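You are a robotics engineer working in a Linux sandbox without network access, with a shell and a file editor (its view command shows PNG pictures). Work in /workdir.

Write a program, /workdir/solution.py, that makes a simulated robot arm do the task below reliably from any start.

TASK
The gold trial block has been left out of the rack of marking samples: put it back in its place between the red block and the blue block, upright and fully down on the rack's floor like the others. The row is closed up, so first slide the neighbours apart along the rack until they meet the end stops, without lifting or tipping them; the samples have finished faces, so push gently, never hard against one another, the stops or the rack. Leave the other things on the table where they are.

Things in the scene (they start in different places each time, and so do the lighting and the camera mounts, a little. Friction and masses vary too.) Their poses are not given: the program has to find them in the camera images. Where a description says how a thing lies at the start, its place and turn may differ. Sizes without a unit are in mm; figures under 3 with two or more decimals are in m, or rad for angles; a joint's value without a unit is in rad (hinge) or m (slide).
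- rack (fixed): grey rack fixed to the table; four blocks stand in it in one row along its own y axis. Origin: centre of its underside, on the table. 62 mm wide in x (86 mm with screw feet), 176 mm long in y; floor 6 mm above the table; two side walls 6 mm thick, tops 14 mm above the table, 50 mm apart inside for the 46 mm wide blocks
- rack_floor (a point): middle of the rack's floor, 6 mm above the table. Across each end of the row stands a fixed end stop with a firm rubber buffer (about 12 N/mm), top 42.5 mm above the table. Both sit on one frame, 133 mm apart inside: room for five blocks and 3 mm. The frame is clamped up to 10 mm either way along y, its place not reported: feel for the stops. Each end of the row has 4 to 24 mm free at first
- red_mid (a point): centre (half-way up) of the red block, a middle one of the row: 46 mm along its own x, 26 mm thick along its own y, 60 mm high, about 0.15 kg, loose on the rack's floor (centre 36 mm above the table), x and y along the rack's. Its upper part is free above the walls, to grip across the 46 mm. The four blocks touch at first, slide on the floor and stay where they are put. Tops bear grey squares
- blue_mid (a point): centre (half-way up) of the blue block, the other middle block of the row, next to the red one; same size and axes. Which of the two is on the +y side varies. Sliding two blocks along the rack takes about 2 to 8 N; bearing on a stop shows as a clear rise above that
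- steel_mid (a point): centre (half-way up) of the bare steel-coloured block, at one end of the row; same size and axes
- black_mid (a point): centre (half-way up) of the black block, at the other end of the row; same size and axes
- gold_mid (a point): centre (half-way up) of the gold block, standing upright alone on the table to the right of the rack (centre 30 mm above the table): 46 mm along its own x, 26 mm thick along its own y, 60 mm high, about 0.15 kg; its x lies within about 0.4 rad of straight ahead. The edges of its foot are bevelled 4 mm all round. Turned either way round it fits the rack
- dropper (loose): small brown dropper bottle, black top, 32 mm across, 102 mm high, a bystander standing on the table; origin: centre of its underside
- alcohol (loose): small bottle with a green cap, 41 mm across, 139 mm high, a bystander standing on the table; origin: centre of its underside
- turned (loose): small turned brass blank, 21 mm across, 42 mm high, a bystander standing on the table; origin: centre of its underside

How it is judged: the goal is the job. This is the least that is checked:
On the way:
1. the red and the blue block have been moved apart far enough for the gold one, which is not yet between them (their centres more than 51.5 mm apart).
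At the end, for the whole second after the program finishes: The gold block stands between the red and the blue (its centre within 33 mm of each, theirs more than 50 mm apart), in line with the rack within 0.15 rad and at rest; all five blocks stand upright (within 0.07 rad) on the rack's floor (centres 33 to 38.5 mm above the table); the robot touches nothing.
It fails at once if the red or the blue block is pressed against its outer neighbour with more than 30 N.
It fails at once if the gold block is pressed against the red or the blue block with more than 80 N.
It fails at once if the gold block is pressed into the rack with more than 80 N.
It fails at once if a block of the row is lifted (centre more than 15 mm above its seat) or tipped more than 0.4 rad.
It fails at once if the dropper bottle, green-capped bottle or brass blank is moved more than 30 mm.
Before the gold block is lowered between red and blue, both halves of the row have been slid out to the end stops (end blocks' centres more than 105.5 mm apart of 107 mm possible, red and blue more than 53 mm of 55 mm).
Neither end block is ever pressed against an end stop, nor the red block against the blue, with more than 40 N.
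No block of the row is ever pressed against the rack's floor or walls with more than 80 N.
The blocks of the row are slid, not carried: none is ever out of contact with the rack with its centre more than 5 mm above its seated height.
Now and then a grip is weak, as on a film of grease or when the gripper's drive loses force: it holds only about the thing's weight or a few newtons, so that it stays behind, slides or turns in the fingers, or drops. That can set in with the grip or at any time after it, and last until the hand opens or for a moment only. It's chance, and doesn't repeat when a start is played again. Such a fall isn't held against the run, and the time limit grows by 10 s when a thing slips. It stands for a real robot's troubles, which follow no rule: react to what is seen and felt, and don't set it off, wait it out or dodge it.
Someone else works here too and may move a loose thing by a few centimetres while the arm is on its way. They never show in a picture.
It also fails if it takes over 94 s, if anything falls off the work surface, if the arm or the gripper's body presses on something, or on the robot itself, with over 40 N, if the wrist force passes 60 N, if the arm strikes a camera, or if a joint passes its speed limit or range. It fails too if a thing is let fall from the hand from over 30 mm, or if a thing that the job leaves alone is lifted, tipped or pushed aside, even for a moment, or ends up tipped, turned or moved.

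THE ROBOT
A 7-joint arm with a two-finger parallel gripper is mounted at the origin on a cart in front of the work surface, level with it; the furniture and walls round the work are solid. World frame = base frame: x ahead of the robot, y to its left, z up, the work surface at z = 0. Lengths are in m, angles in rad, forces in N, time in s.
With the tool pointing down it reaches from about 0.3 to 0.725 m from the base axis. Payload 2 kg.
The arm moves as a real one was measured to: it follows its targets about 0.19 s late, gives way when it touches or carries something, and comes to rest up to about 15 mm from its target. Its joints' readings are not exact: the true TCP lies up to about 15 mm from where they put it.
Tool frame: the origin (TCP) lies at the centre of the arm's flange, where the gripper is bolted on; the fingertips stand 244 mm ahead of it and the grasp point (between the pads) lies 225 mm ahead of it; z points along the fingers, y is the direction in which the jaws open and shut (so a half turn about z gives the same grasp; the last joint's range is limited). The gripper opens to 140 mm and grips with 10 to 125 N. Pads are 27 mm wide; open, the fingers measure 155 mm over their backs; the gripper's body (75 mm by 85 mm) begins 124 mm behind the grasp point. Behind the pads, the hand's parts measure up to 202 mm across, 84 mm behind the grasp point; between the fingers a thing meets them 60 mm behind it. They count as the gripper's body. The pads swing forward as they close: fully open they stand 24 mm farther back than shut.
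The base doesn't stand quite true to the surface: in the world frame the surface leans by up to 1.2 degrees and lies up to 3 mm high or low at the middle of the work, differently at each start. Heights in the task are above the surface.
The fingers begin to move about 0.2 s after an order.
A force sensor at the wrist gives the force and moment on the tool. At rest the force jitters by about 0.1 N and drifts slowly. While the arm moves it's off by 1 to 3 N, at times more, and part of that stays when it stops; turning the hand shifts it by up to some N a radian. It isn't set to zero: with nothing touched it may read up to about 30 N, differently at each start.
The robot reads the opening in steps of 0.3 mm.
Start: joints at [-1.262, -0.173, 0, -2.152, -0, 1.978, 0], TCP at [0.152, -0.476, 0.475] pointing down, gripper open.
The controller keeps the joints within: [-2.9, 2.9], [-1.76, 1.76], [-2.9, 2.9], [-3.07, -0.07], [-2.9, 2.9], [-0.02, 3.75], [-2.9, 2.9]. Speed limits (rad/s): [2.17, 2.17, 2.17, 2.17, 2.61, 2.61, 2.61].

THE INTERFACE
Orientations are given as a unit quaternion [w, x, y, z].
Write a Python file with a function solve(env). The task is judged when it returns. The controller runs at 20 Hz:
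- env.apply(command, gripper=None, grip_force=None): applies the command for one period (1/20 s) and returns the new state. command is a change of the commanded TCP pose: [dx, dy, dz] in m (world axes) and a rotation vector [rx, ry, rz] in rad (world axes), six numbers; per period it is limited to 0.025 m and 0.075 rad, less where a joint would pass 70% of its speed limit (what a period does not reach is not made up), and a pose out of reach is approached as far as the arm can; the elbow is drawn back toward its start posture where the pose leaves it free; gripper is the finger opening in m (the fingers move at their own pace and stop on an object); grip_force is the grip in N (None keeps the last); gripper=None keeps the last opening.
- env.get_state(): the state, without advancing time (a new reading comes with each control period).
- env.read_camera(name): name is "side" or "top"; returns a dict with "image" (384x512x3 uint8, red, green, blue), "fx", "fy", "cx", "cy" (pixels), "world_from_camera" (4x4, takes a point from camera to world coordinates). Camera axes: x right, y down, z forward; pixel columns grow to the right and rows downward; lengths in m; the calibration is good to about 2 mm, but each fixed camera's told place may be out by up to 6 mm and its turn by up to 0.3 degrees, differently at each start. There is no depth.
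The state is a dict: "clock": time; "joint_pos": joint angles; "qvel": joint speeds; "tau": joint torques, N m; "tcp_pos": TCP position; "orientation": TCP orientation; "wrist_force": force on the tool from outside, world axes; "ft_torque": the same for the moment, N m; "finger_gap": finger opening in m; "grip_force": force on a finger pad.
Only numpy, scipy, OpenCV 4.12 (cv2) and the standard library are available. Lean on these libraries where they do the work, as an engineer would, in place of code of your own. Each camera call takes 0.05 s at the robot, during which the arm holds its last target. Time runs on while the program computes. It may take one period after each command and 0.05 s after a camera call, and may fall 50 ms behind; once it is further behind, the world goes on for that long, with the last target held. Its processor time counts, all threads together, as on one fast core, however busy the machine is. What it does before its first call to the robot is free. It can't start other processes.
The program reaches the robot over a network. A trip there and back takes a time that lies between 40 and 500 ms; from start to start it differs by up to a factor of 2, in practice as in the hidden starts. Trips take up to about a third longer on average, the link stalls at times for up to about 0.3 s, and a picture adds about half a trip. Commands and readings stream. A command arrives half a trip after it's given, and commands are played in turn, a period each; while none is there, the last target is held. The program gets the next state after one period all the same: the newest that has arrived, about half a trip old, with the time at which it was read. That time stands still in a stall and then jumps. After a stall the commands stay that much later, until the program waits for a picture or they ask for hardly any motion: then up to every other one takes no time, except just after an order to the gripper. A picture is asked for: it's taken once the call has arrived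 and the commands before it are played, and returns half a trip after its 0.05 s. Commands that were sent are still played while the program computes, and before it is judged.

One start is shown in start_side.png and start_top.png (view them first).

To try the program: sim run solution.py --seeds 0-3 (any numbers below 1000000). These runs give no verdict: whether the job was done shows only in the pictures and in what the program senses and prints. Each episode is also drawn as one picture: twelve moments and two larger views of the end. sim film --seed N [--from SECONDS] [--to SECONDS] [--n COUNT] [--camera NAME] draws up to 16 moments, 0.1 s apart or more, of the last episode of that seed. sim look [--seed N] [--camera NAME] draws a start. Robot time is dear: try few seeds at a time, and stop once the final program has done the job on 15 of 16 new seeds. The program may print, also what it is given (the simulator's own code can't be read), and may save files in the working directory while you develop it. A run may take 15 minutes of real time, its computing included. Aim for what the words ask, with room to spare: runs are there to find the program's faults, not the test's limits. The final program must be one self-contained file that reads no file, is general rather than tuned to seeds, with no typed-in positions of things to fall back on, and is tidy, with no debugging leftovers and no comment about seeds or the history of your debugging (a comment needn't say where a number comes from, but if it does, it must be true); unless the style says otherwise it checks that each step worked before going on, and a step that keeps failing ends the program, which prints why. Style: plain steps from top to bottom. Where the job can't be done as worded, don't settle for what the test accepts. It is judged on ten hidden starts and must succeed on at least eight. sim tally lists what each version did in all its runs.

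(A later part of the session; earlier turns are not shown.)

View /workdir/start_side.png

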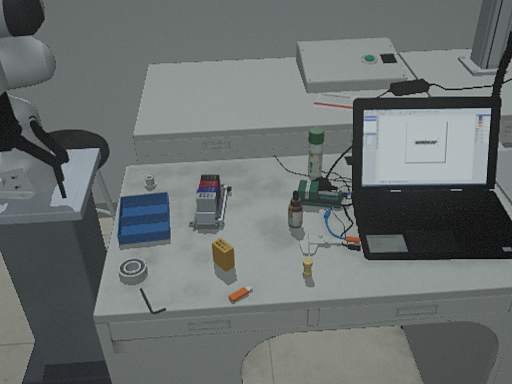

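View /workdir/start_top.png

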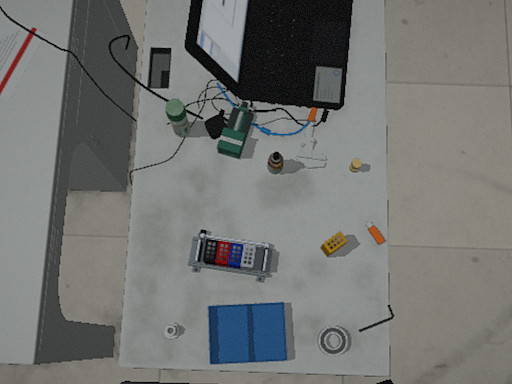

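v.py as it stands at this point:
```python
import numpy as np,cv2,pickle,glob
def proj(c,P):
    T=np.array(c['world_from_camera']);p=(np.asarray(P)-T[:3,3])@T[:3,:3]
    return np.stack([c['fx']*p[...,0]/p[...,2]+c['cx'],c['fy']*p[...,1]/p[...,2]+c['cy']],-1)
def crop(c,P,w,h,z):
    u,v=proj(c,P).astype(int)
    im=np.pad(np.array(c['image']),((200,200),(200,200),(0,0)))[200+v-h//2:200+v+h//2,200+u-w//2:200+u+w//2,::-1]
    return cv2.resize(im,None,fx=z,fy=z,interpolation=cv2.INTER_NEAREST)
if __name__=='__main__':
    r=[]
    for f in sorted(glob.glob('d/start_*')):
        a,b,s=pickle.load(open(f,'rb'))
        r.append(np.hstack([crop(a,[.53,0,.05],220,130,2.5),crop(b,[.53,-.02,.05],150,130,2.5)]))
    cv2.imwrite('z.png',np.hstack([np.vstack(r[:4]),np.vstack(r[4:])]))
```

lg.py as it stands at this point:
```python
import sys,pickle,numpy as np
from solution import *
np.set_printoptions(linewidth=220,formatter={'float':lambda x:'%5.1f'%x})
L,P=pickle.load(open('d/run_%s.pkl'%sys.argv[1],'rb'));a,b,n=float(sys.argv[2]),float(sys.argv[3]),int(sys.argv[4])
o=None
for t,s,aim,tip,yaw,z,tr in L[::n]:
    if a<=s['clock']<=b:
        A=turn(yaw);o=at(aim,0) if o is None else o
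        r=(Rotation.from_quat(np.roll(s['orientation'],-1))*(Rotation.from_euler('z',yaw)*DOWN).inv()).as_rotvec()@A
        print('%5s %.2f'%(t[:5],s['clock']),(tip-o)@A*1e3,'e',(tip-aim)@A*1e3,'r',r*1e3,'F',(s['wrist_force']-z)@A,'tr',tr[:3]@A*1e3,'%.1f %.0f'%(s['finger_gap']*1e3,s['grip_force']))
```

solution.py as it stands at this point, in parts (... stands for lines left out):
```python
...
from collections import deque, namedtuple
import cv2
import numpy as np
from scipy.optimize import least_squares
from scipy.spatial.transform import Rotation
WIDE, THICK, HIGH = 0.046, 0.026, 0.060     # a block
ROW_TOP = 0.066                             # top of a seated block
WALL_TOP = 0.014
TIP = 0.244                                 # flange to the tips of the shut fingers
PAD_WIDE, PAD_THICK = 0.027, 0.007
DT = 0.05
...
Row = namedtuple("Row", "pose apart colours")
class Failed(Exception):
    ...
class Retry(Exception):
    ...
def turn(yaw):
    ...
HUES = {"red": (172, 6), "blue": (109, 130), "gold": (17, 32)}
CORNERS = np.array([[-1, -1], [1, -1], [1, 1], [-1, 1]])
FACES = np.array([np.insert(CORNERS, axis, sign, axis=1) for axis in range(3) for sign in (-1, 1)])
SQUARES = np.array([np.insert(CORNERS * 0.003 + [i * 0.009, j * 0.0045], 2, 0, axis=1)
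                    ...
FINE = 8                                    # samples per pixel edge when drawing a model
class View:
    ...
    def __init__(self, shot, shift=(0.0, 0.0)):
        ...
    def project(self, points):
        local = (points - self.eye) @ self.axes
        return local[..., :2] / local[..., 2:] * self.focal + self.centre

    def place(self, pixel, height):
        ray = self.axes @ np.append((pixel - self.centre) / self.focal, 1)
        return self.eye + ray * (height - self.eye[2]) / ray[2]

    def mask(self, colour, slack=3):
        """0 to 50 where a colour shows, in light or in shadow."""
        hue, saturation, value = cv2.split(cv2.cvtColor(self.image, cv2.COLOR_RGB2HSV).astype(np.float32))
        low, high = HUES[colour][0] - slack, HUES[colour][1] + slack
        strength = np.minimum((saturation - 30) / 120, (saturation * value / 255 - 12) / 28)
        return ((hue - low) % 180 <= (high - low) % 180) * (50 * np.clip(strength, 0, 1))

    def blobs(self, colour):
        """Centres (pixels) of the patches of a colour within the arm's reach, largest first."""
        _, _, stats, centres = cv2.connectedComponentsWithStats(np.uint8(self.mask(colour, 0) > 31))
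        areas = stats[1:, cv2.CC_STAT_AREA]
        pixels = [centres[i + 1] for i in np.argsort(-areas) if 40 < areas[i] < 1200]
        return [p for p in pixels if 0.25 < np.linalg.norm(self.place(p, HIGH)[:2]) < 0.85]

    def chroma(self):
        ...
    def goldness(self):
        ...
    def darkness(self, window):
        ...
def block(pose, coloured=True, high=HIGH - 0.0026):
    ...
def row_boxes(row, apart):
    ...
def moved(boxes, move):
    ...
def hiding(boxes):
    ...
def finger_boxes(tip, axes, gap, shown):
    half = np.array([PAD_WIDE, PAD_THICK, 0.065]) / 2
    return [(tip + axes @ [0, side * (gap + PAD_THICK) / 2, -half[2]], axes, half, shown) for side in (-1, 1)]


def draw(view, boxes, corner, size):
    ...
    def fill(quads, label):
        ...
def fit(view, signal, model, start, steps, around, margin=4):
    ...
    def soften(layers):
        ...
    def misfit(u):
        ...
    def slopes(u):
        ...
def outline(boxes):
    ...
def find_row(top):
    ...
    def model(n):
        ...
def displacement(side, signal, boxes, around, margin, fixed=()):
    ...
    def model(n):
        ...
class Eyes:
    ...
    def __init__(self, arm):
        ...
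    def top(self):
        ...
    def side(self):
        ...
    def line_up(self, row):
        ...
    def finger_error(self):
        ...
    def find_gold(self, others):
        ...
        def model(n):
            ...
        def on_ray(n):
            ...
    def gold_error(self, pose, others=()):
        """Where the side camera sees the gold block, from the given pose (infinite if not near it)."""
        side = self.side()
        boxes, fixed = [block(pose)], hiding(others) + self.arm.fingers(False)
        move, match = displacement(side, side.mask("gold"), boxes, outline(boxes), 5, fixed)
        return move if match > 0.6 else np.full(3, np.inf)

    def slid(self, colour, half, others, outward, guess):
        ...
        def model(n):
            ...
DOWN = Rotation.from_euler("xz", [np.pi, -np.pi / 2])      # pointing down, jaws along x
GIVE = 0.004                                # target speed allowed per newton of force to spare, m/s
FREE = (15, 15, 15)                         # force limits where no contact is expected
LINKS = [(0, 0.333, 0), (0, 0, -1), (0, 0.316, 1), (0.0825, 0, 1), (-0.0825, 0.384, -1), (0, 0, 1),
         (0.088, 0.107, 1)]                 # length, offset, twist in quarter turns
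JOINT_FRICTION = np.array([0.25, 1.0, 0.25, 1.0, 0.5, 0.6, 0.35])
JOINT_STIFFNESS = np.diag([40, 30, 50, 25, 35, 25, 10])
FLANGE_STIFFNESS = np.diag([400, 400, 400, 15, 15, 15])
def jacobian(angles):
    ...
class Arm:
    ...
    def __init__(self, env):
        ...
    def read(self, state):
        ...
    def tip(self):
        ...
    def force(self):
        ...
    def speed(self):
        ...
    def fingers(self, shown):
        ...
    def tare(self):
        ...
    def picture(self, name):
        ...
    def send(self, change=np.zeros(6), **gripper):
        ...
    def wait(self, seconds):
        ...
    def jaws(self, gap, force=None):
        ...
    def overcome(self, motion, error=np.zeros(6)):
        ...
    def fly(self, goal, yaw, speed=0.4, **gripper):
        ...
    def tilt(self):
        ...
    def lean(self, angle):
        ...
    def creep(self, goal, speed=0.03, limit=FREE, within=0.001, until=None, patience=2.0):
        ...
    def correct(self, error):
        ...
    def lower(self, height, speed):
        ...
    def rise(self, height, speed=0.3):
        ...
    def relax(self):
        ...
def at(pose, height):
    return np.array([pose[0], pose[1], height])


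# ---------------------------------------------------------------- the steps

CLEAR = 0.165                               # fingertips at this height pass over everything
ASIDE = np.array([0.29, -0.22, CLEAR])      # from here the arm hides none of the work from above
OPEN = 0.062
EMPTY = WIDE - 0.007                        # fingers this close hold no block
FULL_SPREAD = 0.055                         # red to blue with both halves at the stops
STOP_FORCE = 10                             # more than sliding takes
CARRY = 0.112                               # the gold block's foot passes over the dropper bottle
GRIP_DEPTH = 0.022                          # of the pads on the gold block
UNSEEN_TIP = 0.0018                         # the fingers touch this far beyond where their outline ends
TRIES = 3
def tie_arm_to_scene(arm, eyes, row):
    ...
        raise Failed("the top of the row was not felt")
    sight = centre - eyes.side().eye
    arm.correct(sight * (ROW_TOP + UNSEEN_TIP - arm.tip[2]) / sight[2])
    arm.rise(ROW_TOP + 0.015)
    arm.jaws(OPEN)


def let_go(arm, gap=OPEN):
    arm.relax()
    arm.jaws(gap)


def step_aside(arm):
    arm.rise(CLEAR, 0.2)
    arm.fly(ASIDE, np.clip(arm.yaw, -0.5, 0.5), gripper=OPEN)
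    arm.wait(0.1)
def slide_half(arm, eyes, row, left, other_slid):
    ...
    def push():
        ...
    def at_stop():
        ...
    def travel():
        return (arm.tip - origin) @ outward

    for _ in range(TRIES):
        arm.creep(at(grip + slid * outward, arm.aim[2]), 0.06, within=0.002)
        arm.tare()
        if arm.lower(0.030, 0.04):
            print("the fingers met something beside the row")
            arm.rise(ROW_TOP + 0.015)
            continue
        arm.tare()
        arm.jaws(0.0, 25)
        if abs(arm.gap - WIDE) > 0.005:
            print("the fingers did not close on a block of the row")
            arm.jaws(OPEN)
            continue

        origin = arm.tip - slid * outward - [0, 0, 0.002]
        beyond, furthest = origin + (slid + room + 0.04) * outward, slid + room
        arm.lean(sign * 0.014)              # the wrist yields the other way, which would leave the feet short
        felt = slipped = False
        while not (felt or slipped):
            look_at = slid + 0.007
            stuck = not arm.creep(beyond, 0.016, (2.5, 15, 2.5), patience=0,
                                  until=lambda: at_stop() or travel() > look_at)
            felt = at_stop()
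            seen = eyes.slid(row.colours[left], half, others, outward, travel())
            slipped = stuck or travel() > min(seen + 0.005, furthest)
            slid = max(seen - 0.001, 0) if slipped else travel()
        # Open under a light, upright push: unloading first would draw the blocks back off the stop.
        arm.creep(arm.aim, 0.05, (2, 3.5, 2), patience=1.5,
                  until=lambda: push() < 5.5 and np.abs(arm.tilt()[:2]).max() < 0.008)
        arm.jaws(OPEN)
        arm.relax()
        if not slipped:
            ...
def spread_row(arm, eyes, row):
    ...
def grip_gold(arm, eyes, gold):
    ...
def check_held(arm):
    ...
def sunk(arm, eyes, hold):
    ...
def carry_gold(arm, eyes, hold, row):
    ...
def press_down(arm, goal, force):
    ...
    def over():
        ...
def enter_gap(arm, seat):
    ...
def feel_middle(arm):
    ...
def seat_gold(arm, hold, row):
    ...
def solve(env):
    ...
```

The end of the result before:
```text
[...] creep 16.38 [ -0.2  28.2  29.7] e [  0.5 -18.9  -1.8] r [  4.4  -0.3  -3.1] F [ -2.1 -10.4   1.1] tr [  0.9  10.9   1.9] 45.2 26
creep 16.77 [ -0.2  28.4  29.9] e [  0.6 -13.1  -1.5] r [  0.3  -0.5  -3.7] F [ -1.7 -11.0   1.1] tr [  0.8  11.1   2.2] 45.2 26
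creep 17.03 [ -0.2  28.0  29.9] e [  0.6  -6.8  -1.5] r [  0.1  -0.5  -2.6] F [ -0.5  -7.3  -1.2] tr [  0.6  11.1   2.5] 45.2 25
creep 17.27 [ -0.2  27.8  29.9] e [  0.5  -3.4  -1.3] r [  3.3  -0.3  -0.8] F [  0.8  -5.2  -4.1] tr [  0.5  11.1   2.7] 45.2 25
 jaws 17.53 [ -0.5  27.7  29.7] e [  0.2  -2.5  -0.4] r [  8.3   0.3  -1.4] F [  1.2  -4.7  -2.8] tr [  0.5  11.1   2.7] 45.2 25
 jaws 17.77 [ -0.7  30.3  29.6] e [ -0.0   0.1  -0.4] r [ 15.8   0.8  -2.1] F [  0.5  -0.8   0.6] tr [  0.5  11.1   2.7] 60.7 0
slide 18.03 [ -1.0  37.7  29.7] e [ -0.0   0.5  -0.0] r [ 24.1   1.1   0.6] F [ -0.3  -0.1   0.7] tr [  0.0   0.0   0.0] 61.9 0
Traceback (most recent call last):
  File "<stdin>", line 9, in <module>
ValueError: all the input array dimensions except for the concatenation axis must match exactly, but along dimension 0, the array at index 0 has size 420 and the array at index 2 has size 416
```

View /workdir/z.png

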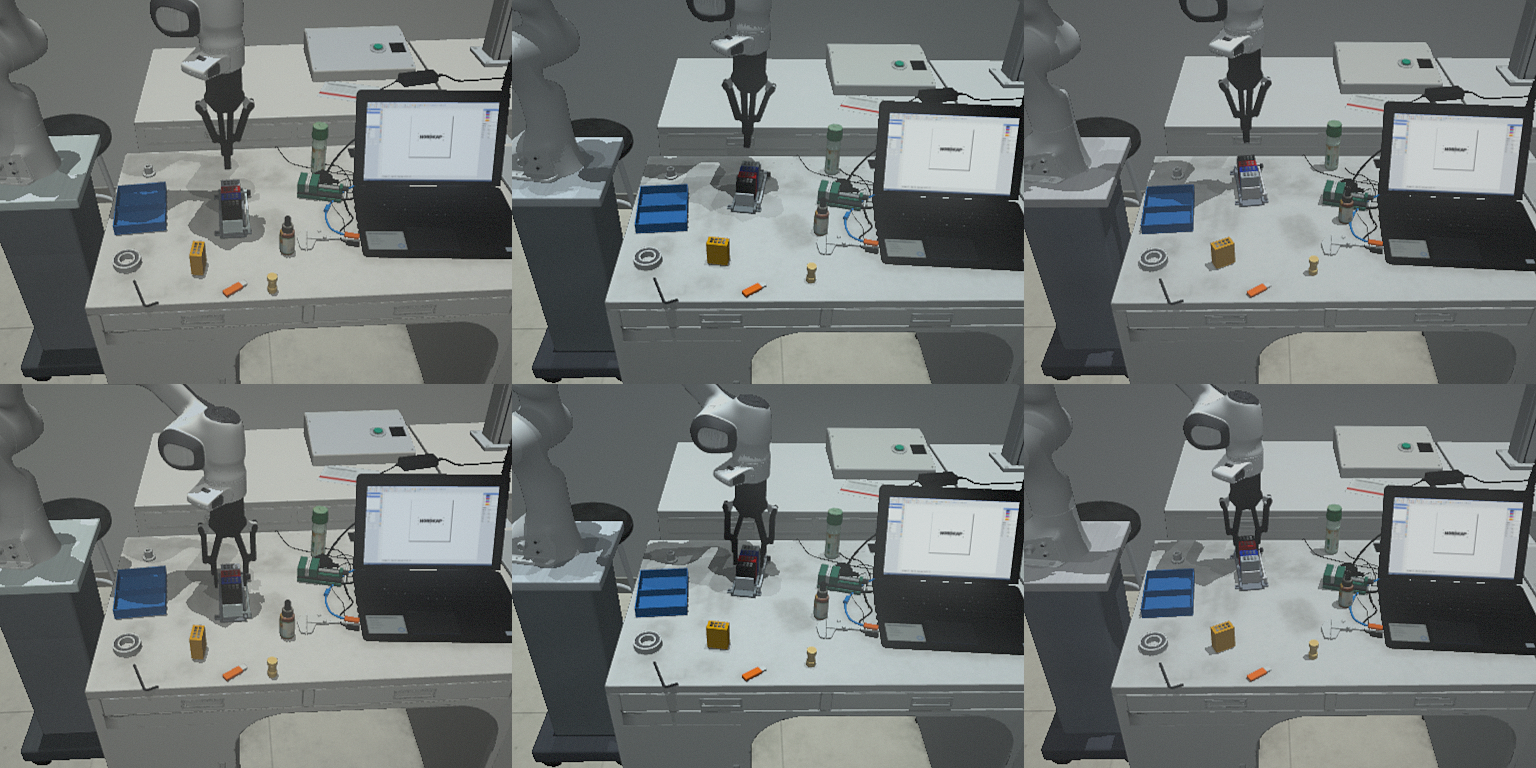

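```bash
cd /workdir; python3 - <<'E'
from v import *
R=[]
for row in ((('333615',31),('333615',32.6),('341764',18),('341764',28.2),('341764',45.7)),(('301122',15.5),('301122',23),('301122',27.6),('289056',22),('289056',27))):
  r=[]
  for tag,t in row:
    L,P=pickle.load(open('d/run_%s.pkl'%tag,'rb'))
    n,tt,c,tip,yaw=min(P,key=lambda p:abs(p[1]-t)+(p[0]=='side')*(t in(28.2,27.6)))
    r.append(cv2.resize(crop(c,tip,60,70,6) if n=='side' else crop(c,[.42,-.25,.06],240,280,1.5) if tag=='341764' else crop(c,[.564,-.183,.06],90,105,4),(360,420)))
  R.append(np.hstack(r))
cv2.imwrite('z.png',np.vstack(R))
E
python3 lg.py 341764 39.4 54 8;echo; python3 lg.py 317155 44 53 6
```

View /workdir/z.png

```text
 jaws 39.65 [  0.0   1.1  39.9] e [  0.0   1.1   0.4] r [ -1.5   0.1  -0.6] F [ -0.8   1.2  -1.0] tr [  5.0  -2.3   2.2] 44.6 31
      40.05 [ -0.0   1.0  39.8] e [ -0.0   1.0 -11.6] r [ -2.0  -0.2   1.0] F [ -0.4   1.1  -0.5] tr [  0.0   0.0   0.0] 44.6 31
  fly 40.76 [ -0.1   3.2  46.7] e [ -0.1   3.2  -4.8] r [-17.0  -0.9   9.7] F [ -0.4   1.7  -1.1] tr [  0.0   0.0   0.0] 44.6 31
  fly 41.16 [ -0.6   2.7  63.0] e [ -0.6   2.7  11.5] r [-23.6   5.1   7.0] F [ -0.3   1.5  -2.4] tr [  0.0   0.0   0.0] 44.6 31
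  fly 41.56 [  0.3   5.0 129.7] e [  0.3   5.0 -20.7] r [-18.9   0.3   4.2] F [ -0.5   1.0  -1.0] tr [  0.0   0.0   0.0] 44.6 31
  fly 41.96 [ -3.4   7.1 147.3] e [ -3.4   7.1  -3.1] r [-16.9  -3.5  16.2] F [ -0.1   2.1  -0.4] tr [  0.0   0.0   0.0] 44.6 31
  fly 42.35 [-30.0  26.8 144.4] e [-30.0  26.8  -6.0] r [-22.3   3.7 137.8] F [ -0.4   0.4  -0.3] tr [  0.0   0.0   0.0] 44.6 31
  fly 42.76 [-81.5  66.5 145.7] e [-81.5  66.5  -4.7] r [-25.1   3.1 373.7] F [ -1.7  -0.0  -0.2] tr [  0.0   0.0   0.0] 44.6 31
  fly 43.15 [-139.1 111.9 146.0] e [-139.1 111.9  -4.4] r [-24.0  -3.7 650.6] F [ -2.2   1.6  -1.5] tr [  0.0   0.0   0.0] 44.6 31
  fly 43.55 [-197.0 158.1 147.8] e [-197.0 158.1  -2.6] r [-17.3 -11.0 932.0] F [  0.2   1.5  -0.9] tr [  0.0   0.0   0.0] 44.6 31
  fly 43.95 [-246.4 200.2 146.8] e [-246.4 200.2  -3.6] r [ -5.2 -11.0 1161.5] F [ -0.9   0.1  -0.2] tr [  0.0   0.0   0.0] 44.6 31
  fly 44.35 [145.6 322.3 146.3] e [ -0.7   0.3  -4.1] r [ -6.2  -7.3 -20.6] F [ -0.8   0.6  -0.8] tr [  0.0   0.0   0.0] 44.6 31
creep 44.75 [145.0 324.6 134.6] e [ -1.3   2.6   8.2] r [ -8.6   1.4  -6.3] F [ -0.8   0.8  -0.2] tr [  0.0   0.0   0.0] 44.6 31
creep 45.35 [144.1 324.2 120.2] e [ -2.1   2.1  -6.2] r [ -9.3   7.7  -3.8] F [  0.2   0.3  -0.9] tr [  0.1  -0.2   0.5] 44.6 31
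creep 45.88 [146.7 321.8 122.9] e [  0.4  -0.2   2.5] r [-11.1   2.1  -1.0] F [  0.4  -0.0  -1.2] tr [  0.3  -0.3   1.9] 44.6 31
creep 46.29 [144.9 320.9 114.2] e [ -1.4  -1.1   3.8] r [-11.5   2.4   0.3] F [ -0.1   0.4  -0.7] tr [  0.8   0.1   1.8] 44.6 31
creep 46.68 [145.0 320.0 107.3] e [ -1.2  -2.0  -2.2] r [-11.6   3.7   1.2] F [  0.3   0.3  -0.4] tr [  1.2   0.8   2.8] 44.6 31
creep 47.09 [145.9 320.5 107.8] e [ -0.4  -1.6  -1.6] r [ -9.3   1.9   0.9] F [  0.1  -0.5  -0.6] tr [  1.4   1.3   3.3] 44.6 31
creep 47.49 [146.7 320.8 108.4] e [  0.4  -1.2  -1.1] r [ -7.1   0.5   0.5] F [ -0.0   0.2  -0.7] tr [  1.2   1.7   3.6] 44.6 31
creep 47.89 [146.6 321.2 108.3] e [  0.4  -0.8  -1.1] r [ -5.2   0.6   0.5] F [ -0.0   0.1  -0.7] tr [  1.1   1.9   3.9] 44.6 31
creep 48.28 [146.3 321.6 107.9] e [  0.1  -0.5   5.0] r [ -3.4   0.9   0.7] F [  0.2   0.2   0.1] tr [  1.0   2.1   4.0] 44.6 31
creep 48.69 [145.8 322.6 100.6] e [ -0.5   0.5   6.6] r [ -1.4  -0.9   0.8] F [  0.3   0.1   0.4] tr [  1.3   2.1   3.3] 44.6 31
creep 49.09 [145.6 322.7  90.2] e [ -0.6   0.6   5.0] r [ -0.3   0.5   0.4] F [ -0.3   1.2   0.4] tr [  1.5   1.9   3.2] 44.6 31
creep 49.48 [145.9 322.7  82.0] e [ -0.4   0.6   5.6] r [ -0.3  -0.1   0.5] F [  0.2   1.2  -0.3] tr [  1.6   1.6   3.1] 44.6 31
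creep 49.89 [145.8 323.2  73.6] e [ -0.5  -3.0  -0.6] r [ -0.6   0.8   1.6] F [ -0.3   0.1   0.1] tr [  1.7   1.5   3.4] 44.6 30
creep 50.29 [145.9 328.0  73.0] e [ -0.4  -3.9  -1.2] r [ -0.9   1.1   4.6] F [  0.0  -0.3  -0.2] tr [  1.9   1.9   4.1] 44.6 30
creep 50.68 [146.0 328.6  73.2] e [ -0.3   4.7  -1.0] r [ -1.2   0.8   2.1] F [ -0.4   0.1  -0.3] tr [  2.0   1.9   4.4] 44.6 30
creep 51.09 [147.4 324.0  74.4] e [  1.2   1.9   0.2] r [  0.2  -2.1  -2.2] F [ -0.0   1.5   0.1] tr [  1.6   1.4   4.3] 44.6 30
creep 51.49 [147.4 323.7  74.4] e [  1.2   1.6   0.2] r [  0.7  -2.1  -1.0] F [ -0.2   1.8   0.0] tr [  1.2   0.8   4.3] 44.6 30
creep 51.89 [146.4 322.9  73.2] e [  0.1   0.9   6.7] r [  0.5  -0.5  -0.3] F [  0.0   1.6   0.4] tr [  1.0   0.5   3.8] 44.6 30
creep 52.29 [145.5 323.2  63.9] e [ -0.7   1.2   6.2] r [  0.9   0.1   0.4] F [ -0.3   1.9   0.3] tr [  1.4   0.3   3.2] 44.6 30
creep 52.69 [145.9 323.8  54.8] e [ -0.4   1.7   5.9] r [  1.4   0.1   1.1] F [  0.4   1.9   0.4] tr [  1.5   0.1   3.0] 44.6 30
creep 53.09 [146.5 323.2  50.1] e [  0.2   1.1  10.0] r [  1.1  -2.1   0.3] F [ -1.1   2.1   4.0] tr [  1.5   0.0   1.8] 44.6 31
creep 53.49 [147.2 322.9  43.4] e [  0.9   0.8  12.0] r [  0.9  -5.2  -0.2] F [ -1.2   1.5   5.3] tr [  1.1  -0.1   0.1] 44.6 36
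creep 53.89 [147.4 323.0  37.5] e [  1.1   0.9  14.2] r [  0.9  -5.0   0.0] F [ -1.5   1.9   9.1] tr [  0.7  -0.3   0.0] 44.6 42

creep 44.26 [ -0.6   0.7 106.7] e [ -0.6   0.7  -0.8] r [  7.4   3.9   1.0] F [  0.1  -0.2  -0.1] tr [  1.1  -1.6   3.1] 44.9 31
creep 44.56 [ -0.0   0.4 106.1] e [ -0.0   0.4   5.2] r [  5.2   1.4   0.7] F [  0.1   0.1  -0.0] tr [  1.1  -1.7   3.1] 44.9 31
creep 44.86 [ -0.3   0.5  99.8] e [ -0.3   0.5   5.6] r [  4.1   0.3   0.5] F [ -0.3   1.7   3.0] tr [  1.1  -1.7   2.8] 44.9 32
creep 45.16 [  0.7   2.9  95.3] e [  0.7   2.9   7.7] r [  4.6  -1.9   1.3] F [ -0.2   1.5   0.1] tr [  0.8  -2.4   1.9] 44.9 31
creep 45.46 [ -0.6   3.1  85.2] e [ -0.6   3.1   4.1] r [  6.3   1.7   0.9] F [  0.0   1.4  -0.4] tr [  1.1  -3.0   2.5] 44.9 31
creep 45.76 [ -0.2   3.3  79.3] e [ -0.2   3.3   4.9] r [  5.5   1.3   1.0] F [  0.1   2.0   0.4] tr [  1.2  -3.3   2.5] 44.9 31
creep 46.06 [ -0.1   3.6  73.1] e [ -0.1   0.8   0.9] r [  4.5   0.3   0.9] F [  0.5   1.5   1.0] tr [  1.2  -3.9   2.5] 44.9 31
creep 46.36 [ -0.4   4.0  71.1] e [ -0.4  -3.0  -1.2] r [  0.8   1.5   0.2] F [  0.5   0.9  -0.2] tr [  1.3  -3.9   3.2] 44.9 31
creep 46.66 [ -0.1   6.0  71.1] e [ -0.1  -5.2  -1.2] r [ -1.1   1.8  -0.9] F [  0.1  -0.4  -0.2] tr [  1.3  -3.0   3.5] 44.9 31
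creep 46.95 [  0.1   7.5  71.2] e [  0.1  -7.9  -1.0] r [ -1.4   1.6  -1.3] F [ -0.3  -2.7  -0.5] tr [  1.2  -2.0   3.8] 44.9 31
creep 47.66 [ -0.2   7.6  71.4] e [ -0.2  -5.0  -0.8] r [ -1.4   1.3  -3.2] F [  0.5  -2.9  -0.7] tr [  1.3  -0.1   3.9] 44.9 31
creep 47.96 [ -0.2   7.5  71.4] e [ -0.2  -0.9  -0.8] r [ -1.3   1.2  -3.6] F [  0.3  -2.4  -0.7] tr [  1.3   0.8   4.1] 44.9 31
creep 48.25 [ -0.2   6.8  71.6] e [ -0.2   2.6  -0.7] r [ -1.1   0.9  -4.6] F [  0.4  -0.9  -0.3] tr [  1.4   0.6   4.3] 44.9 31
creep 48.57 [ -0.3   5.0  71.8] e [ -0.3   5.0  -0.4] r [ -0.9   0.3  -2.9] F [  0.1   0.7  -0.0] tr [  1.4  -0.2   4.4] 44.9 31
creep 48.86 [ -0.0   3.6  72.2] e [ -0.0   7.8  -0.1] r [ -0.8  -0.5   1.8] F [ -0.5   2.7   0.2] tr [  1.4  -1.2   4.3] 44.9 31
creep 49.17 [  0.0   3.4  72.2] e [  0.0   3.3  -0.0] r [ -0.7  -0.6   4.3] F [ -0.8   3.7   0.5] tr [  1.4  -2.9   4.3] 44.9 31
creep 49.46 [  0.0   3.7  72.1] e [  0.0  -0.9  -0.1] r [ -0.6  -0.4   4.7] F [ -0.0   1.9  -0.3] tr [  1.4  -3.2   4.4] 44.9 31
creep 49.76 [  0.1   3.9  72.2] e [  0.1  -1.2  -0.1] r [ -0.7  -0.5   2.2] F [  0.2   0.9   0.0] tr [  1.4  -2.6   4.4] 44.9 31
creep 50.06 [  0.4   4.0  72.4] e [  0.4  -1.1   0.1] r [ -0.7  -1.0   0.9] F [ -0.2   0.4  -0.1] tr [  1.3  -2.3   4.4] 44.9 31
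creep 50.36 [  0.5   4.3  72.4] e [  0.5  -0.8   3.4] r [ -0.6  -1.0   0.6] F [  0.3   0.3  -0.5] tr [  1.1  -2.1   4.3] 44.9 31
creep 50.66 [ -0.1   4.7  69.4] e [ -0.1  -0.4   7.1] r [ -0.5  -1.1   0.5] F [  0.5  -0.2   0.1] tr [  1.1  -2.0   3.6] 44.9 31
creep 50.96 [ -0.4   5.0  61.7] e [ -0.4  -0.2   5.9] r [ -0.1  -0.9   0.3] F [  0.1   0.3  -0.6] tr [  1.3  -1.9   3.4] 44.9 31
creep 51.26 [ -0.4   5.1  54.9] e [ -0.4  -0.1   5.7] r [  0.4  -0.0   0.1] F [ -0.7   0.4   0.3] tr [  1.4  -1.9   3.3] 44.9 31
creep 51.56 [ -0.4   5.0  50.0] e [ -0.4  -0.2   7.4] r [  0.6  -0.5  -0.4] F [ -0.5   0.8   2.0] tr [  1.5  -1.9   2.7] 44.9 31
creep 51.87 [ -0.4   4.9  45.1] e [ -0.4  -0.3   9.1] r [  0.6  -1.7  -0.8] F [ -1.2   0.6   3.8] tr [  1.6  -1.8   1.5] 44.9 32
creep 52.16 [  0.1   5.0  41.9] e [  0.1  -0.2  12.4] r [  0.3  -3.7  -0.3] F [ -2.7  -0.3   8.1] tr [  1.7  -1.8   0.5] 44.9 32
creep 52.46 [  1.1   5.0  41.8] e [  1.9  -0.2  14.6] r [ -0.2  -6.7  -0.2] F [ -3.2   0.5  11.8] tr [  1.2  -1.7   0.5] 44.9 33
      52.76 [  1.1   4.9  41.8] e [ -0.0  -0.0  -0.0] r [ -0.2  -6.7  -0.3] F [ -3.0   1.1  12.0] tr [  0.0   0.0   0.0] 44.9 33
```

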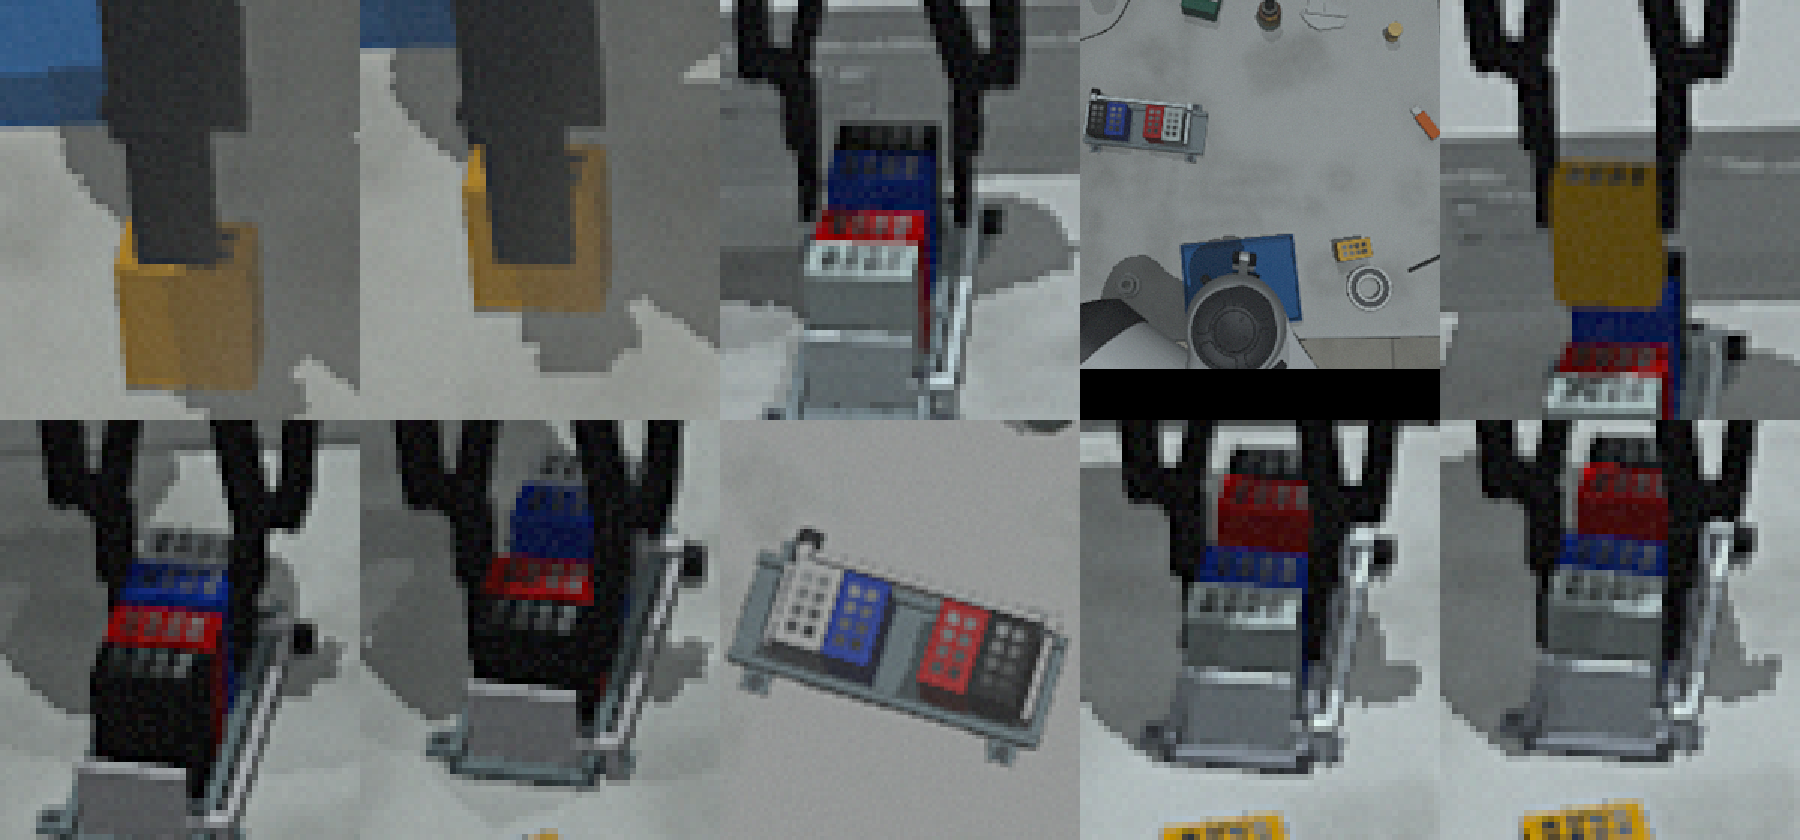

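```bash
cd /workdir; python3 - <<'E'
s=open('solution.py').read()
def rep(a,b):
    global s
    assert a in s,a
    s=s.replace(a,b)
rep('''    return [(tip + axes @ [0, side * (gap + PAD_THICK) / 2, -half[2]], axes, half, shown) for side in (-1, 1)]''','''    back = half[2] + 0.024 * (gap / 0.14) ** 2      # the pads swing back as they open
    return [(tip + axes @ [0, side * (gap + PAD_THICK) / 2, -back], axes, half, shown) for side in (-1, 1)]''')
rep('''    def mask(self, colour, slack=3):
        """0 to 50 where a colour shows, in light or in shadow."""''','''    def mask(self, colour, slack=3, vivid=110):
        """0 to 50 where a colour shows, in light, glare or shadow."""''')
rep("(saturation - 30) / 120","(saturation - 30) / (vivid - 30)")
rep("self.mask(colour, 0)","self.mask(colour, 0, 150)")
rep("return move if match > 0.6 else np.full","return move if match > 0.4 else np.full")
rep('''(2, 3.5, 2), patience=1.5,
                  until=lambda: push() < 5.5 and np.abs(arm.tilt()[:2]).max() < 0.008)
        arm.jaws(OPEN)
        arm.relax()
''','''(2, 2, 2), patience=1.8,
                  until=lambda: push() < 3.2 and np.abs(arm.tilt()[:2]).max() < 0.008)
        let_go(arm)
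''')
rep('''        # Open under a light, upright push: unloading first would draw the blocks back off the stop.''','''        # Open under a light push: a hard one makes the blocks rebound, and none at all draws them back.''')
rep('''def let_go(arm, gap=OPEN):
    arm.relax()
    arm.jaws(gap)
''','''def let_go(arm):
    """Open the fingers and take the load off the arm just as they part."""
    arm.send(gripper=OPEN)
    arm.wait(0.08)
    arm.relax()
    arm.wait(0.1 + np.median(arm.trips))
''')
rep("[0.29, -0.22, CLEAR]","[0.29, -0.19, CLEAR]")
rep("TRIES = 3","TRIES = 4");rep("TRIES + 1","TRIES")
open('solution.py','w').write(s)
E
cat > t2.py <<'E'
from solution import *
import pickle,glob
np.set_printoptions(precision=1,suppress=True,linewidth=200)
import solution as S
M=[];f0=S.fit
def f(*a,**k):
    r=f0(*a,**k);M.append(r[1]);return r
S.fit=f
class A:
    def picture(s,n):
        while P[s.i][0]!=n: s.i+=1
        p=P[s.i];s.i+=1;s.tip=p[3];st=min(L,key=lambda l:abs(l[1]['clock']-p[1]))[1];s.gap=st['finger_gap'];s.rotation=Rotation.from_quat(np.roll(st['orientation'],-1));return p[2]
    fingers=Arm.fingers
for fn in sorted(glob.glob('d/run_*')):
    L,P=pickle.load(open(fn,'rb'));a=A();a.i=0;e=Eyes(a);row=find_row(e.top());e.line_up(row)
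    tops=[i for i,p in enumerate(P) if p[0]=='top'];a.i=tops[-2];g=e.find_gold([]);o=[]
    for i in range(a.i,tops[-1]):
        if np.linalg.norm((P[i][3]-g[:3])[:2])<.01 and abs(P[i][4]-g[3])>1:
            a.i=i;o.append('%s %.2f'%(e.gold_error(g)[::2]*1e3,M[-1]))
    print(fn,*o)
E
python3 t2.py
```

```text
d/run_289056.pkl [0.8 1.8] 0.96 [0.9 1.7] 0.83
d/run_289827.pkl [0.4 0.8] 0.97 [0.4 0.9] 0.98
d/run_292948.pkl [1.2 2.1] 0.96 [1.2 2.1] 0.95
d/run_300385.pkl [1.5 2.4] 0.96 [1.4 2.2] 0.96 [1.2 2.6] 0.88
d/run_301122.pkl [0.1 2.4] 0.94 [0.4 2.4] 0.89
d/run_302899.pkl [0.3 2.3] 0.96 [0.3 2.3] 0.80
d/run_304028.pkl [1.  0.4] 0.97 [1.  0.5] 0.97
d/run_307253.pkl [1.3 2.2] 0.90 [1.3 2.1] 0.90 [1.6 2.4] 0.85 [2.  2.5] 0.80
d/run_310695.pkl [-0.5  0.5] 0.95 [-0.4  0.6] 0.96
d/run_314615.pkl [-0.6  2.1] 0.94 [-0.8  2.1] 0.78
d/run_317155.pkl [0.7 0.7] 0.96 [0.7 0.7] 0.95 [1.1 0.7] 0.93
d/run_318295.pkl [-0.4  1.9] 0.91 [0.1 2. ] 0.82 [0.1 2. ] 0.82
d/run_326470.pkl [-0.8 56.3] 0.56 [-0.9 56.8] 0.58
d/run_329654.pkl [-0.6  1.5] 0.94 [-0.6  1.6] 0.93 [-1.   1.8] 0.92
d/run_333615.pkl [-0.2  1.8] 0.91 [-0.4  1.3] 0.70
d/run_341764.pkl [-1.2  0.8] 0.97 [-1.2  0.9] 0.97
d/run_343657.pkl [-0.1  1.9] 0.90 [-0.2  1.2] 0.74
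d/run_347937.pkl [0.  0.1] 0.96 [-0.  0.] 0.97
```

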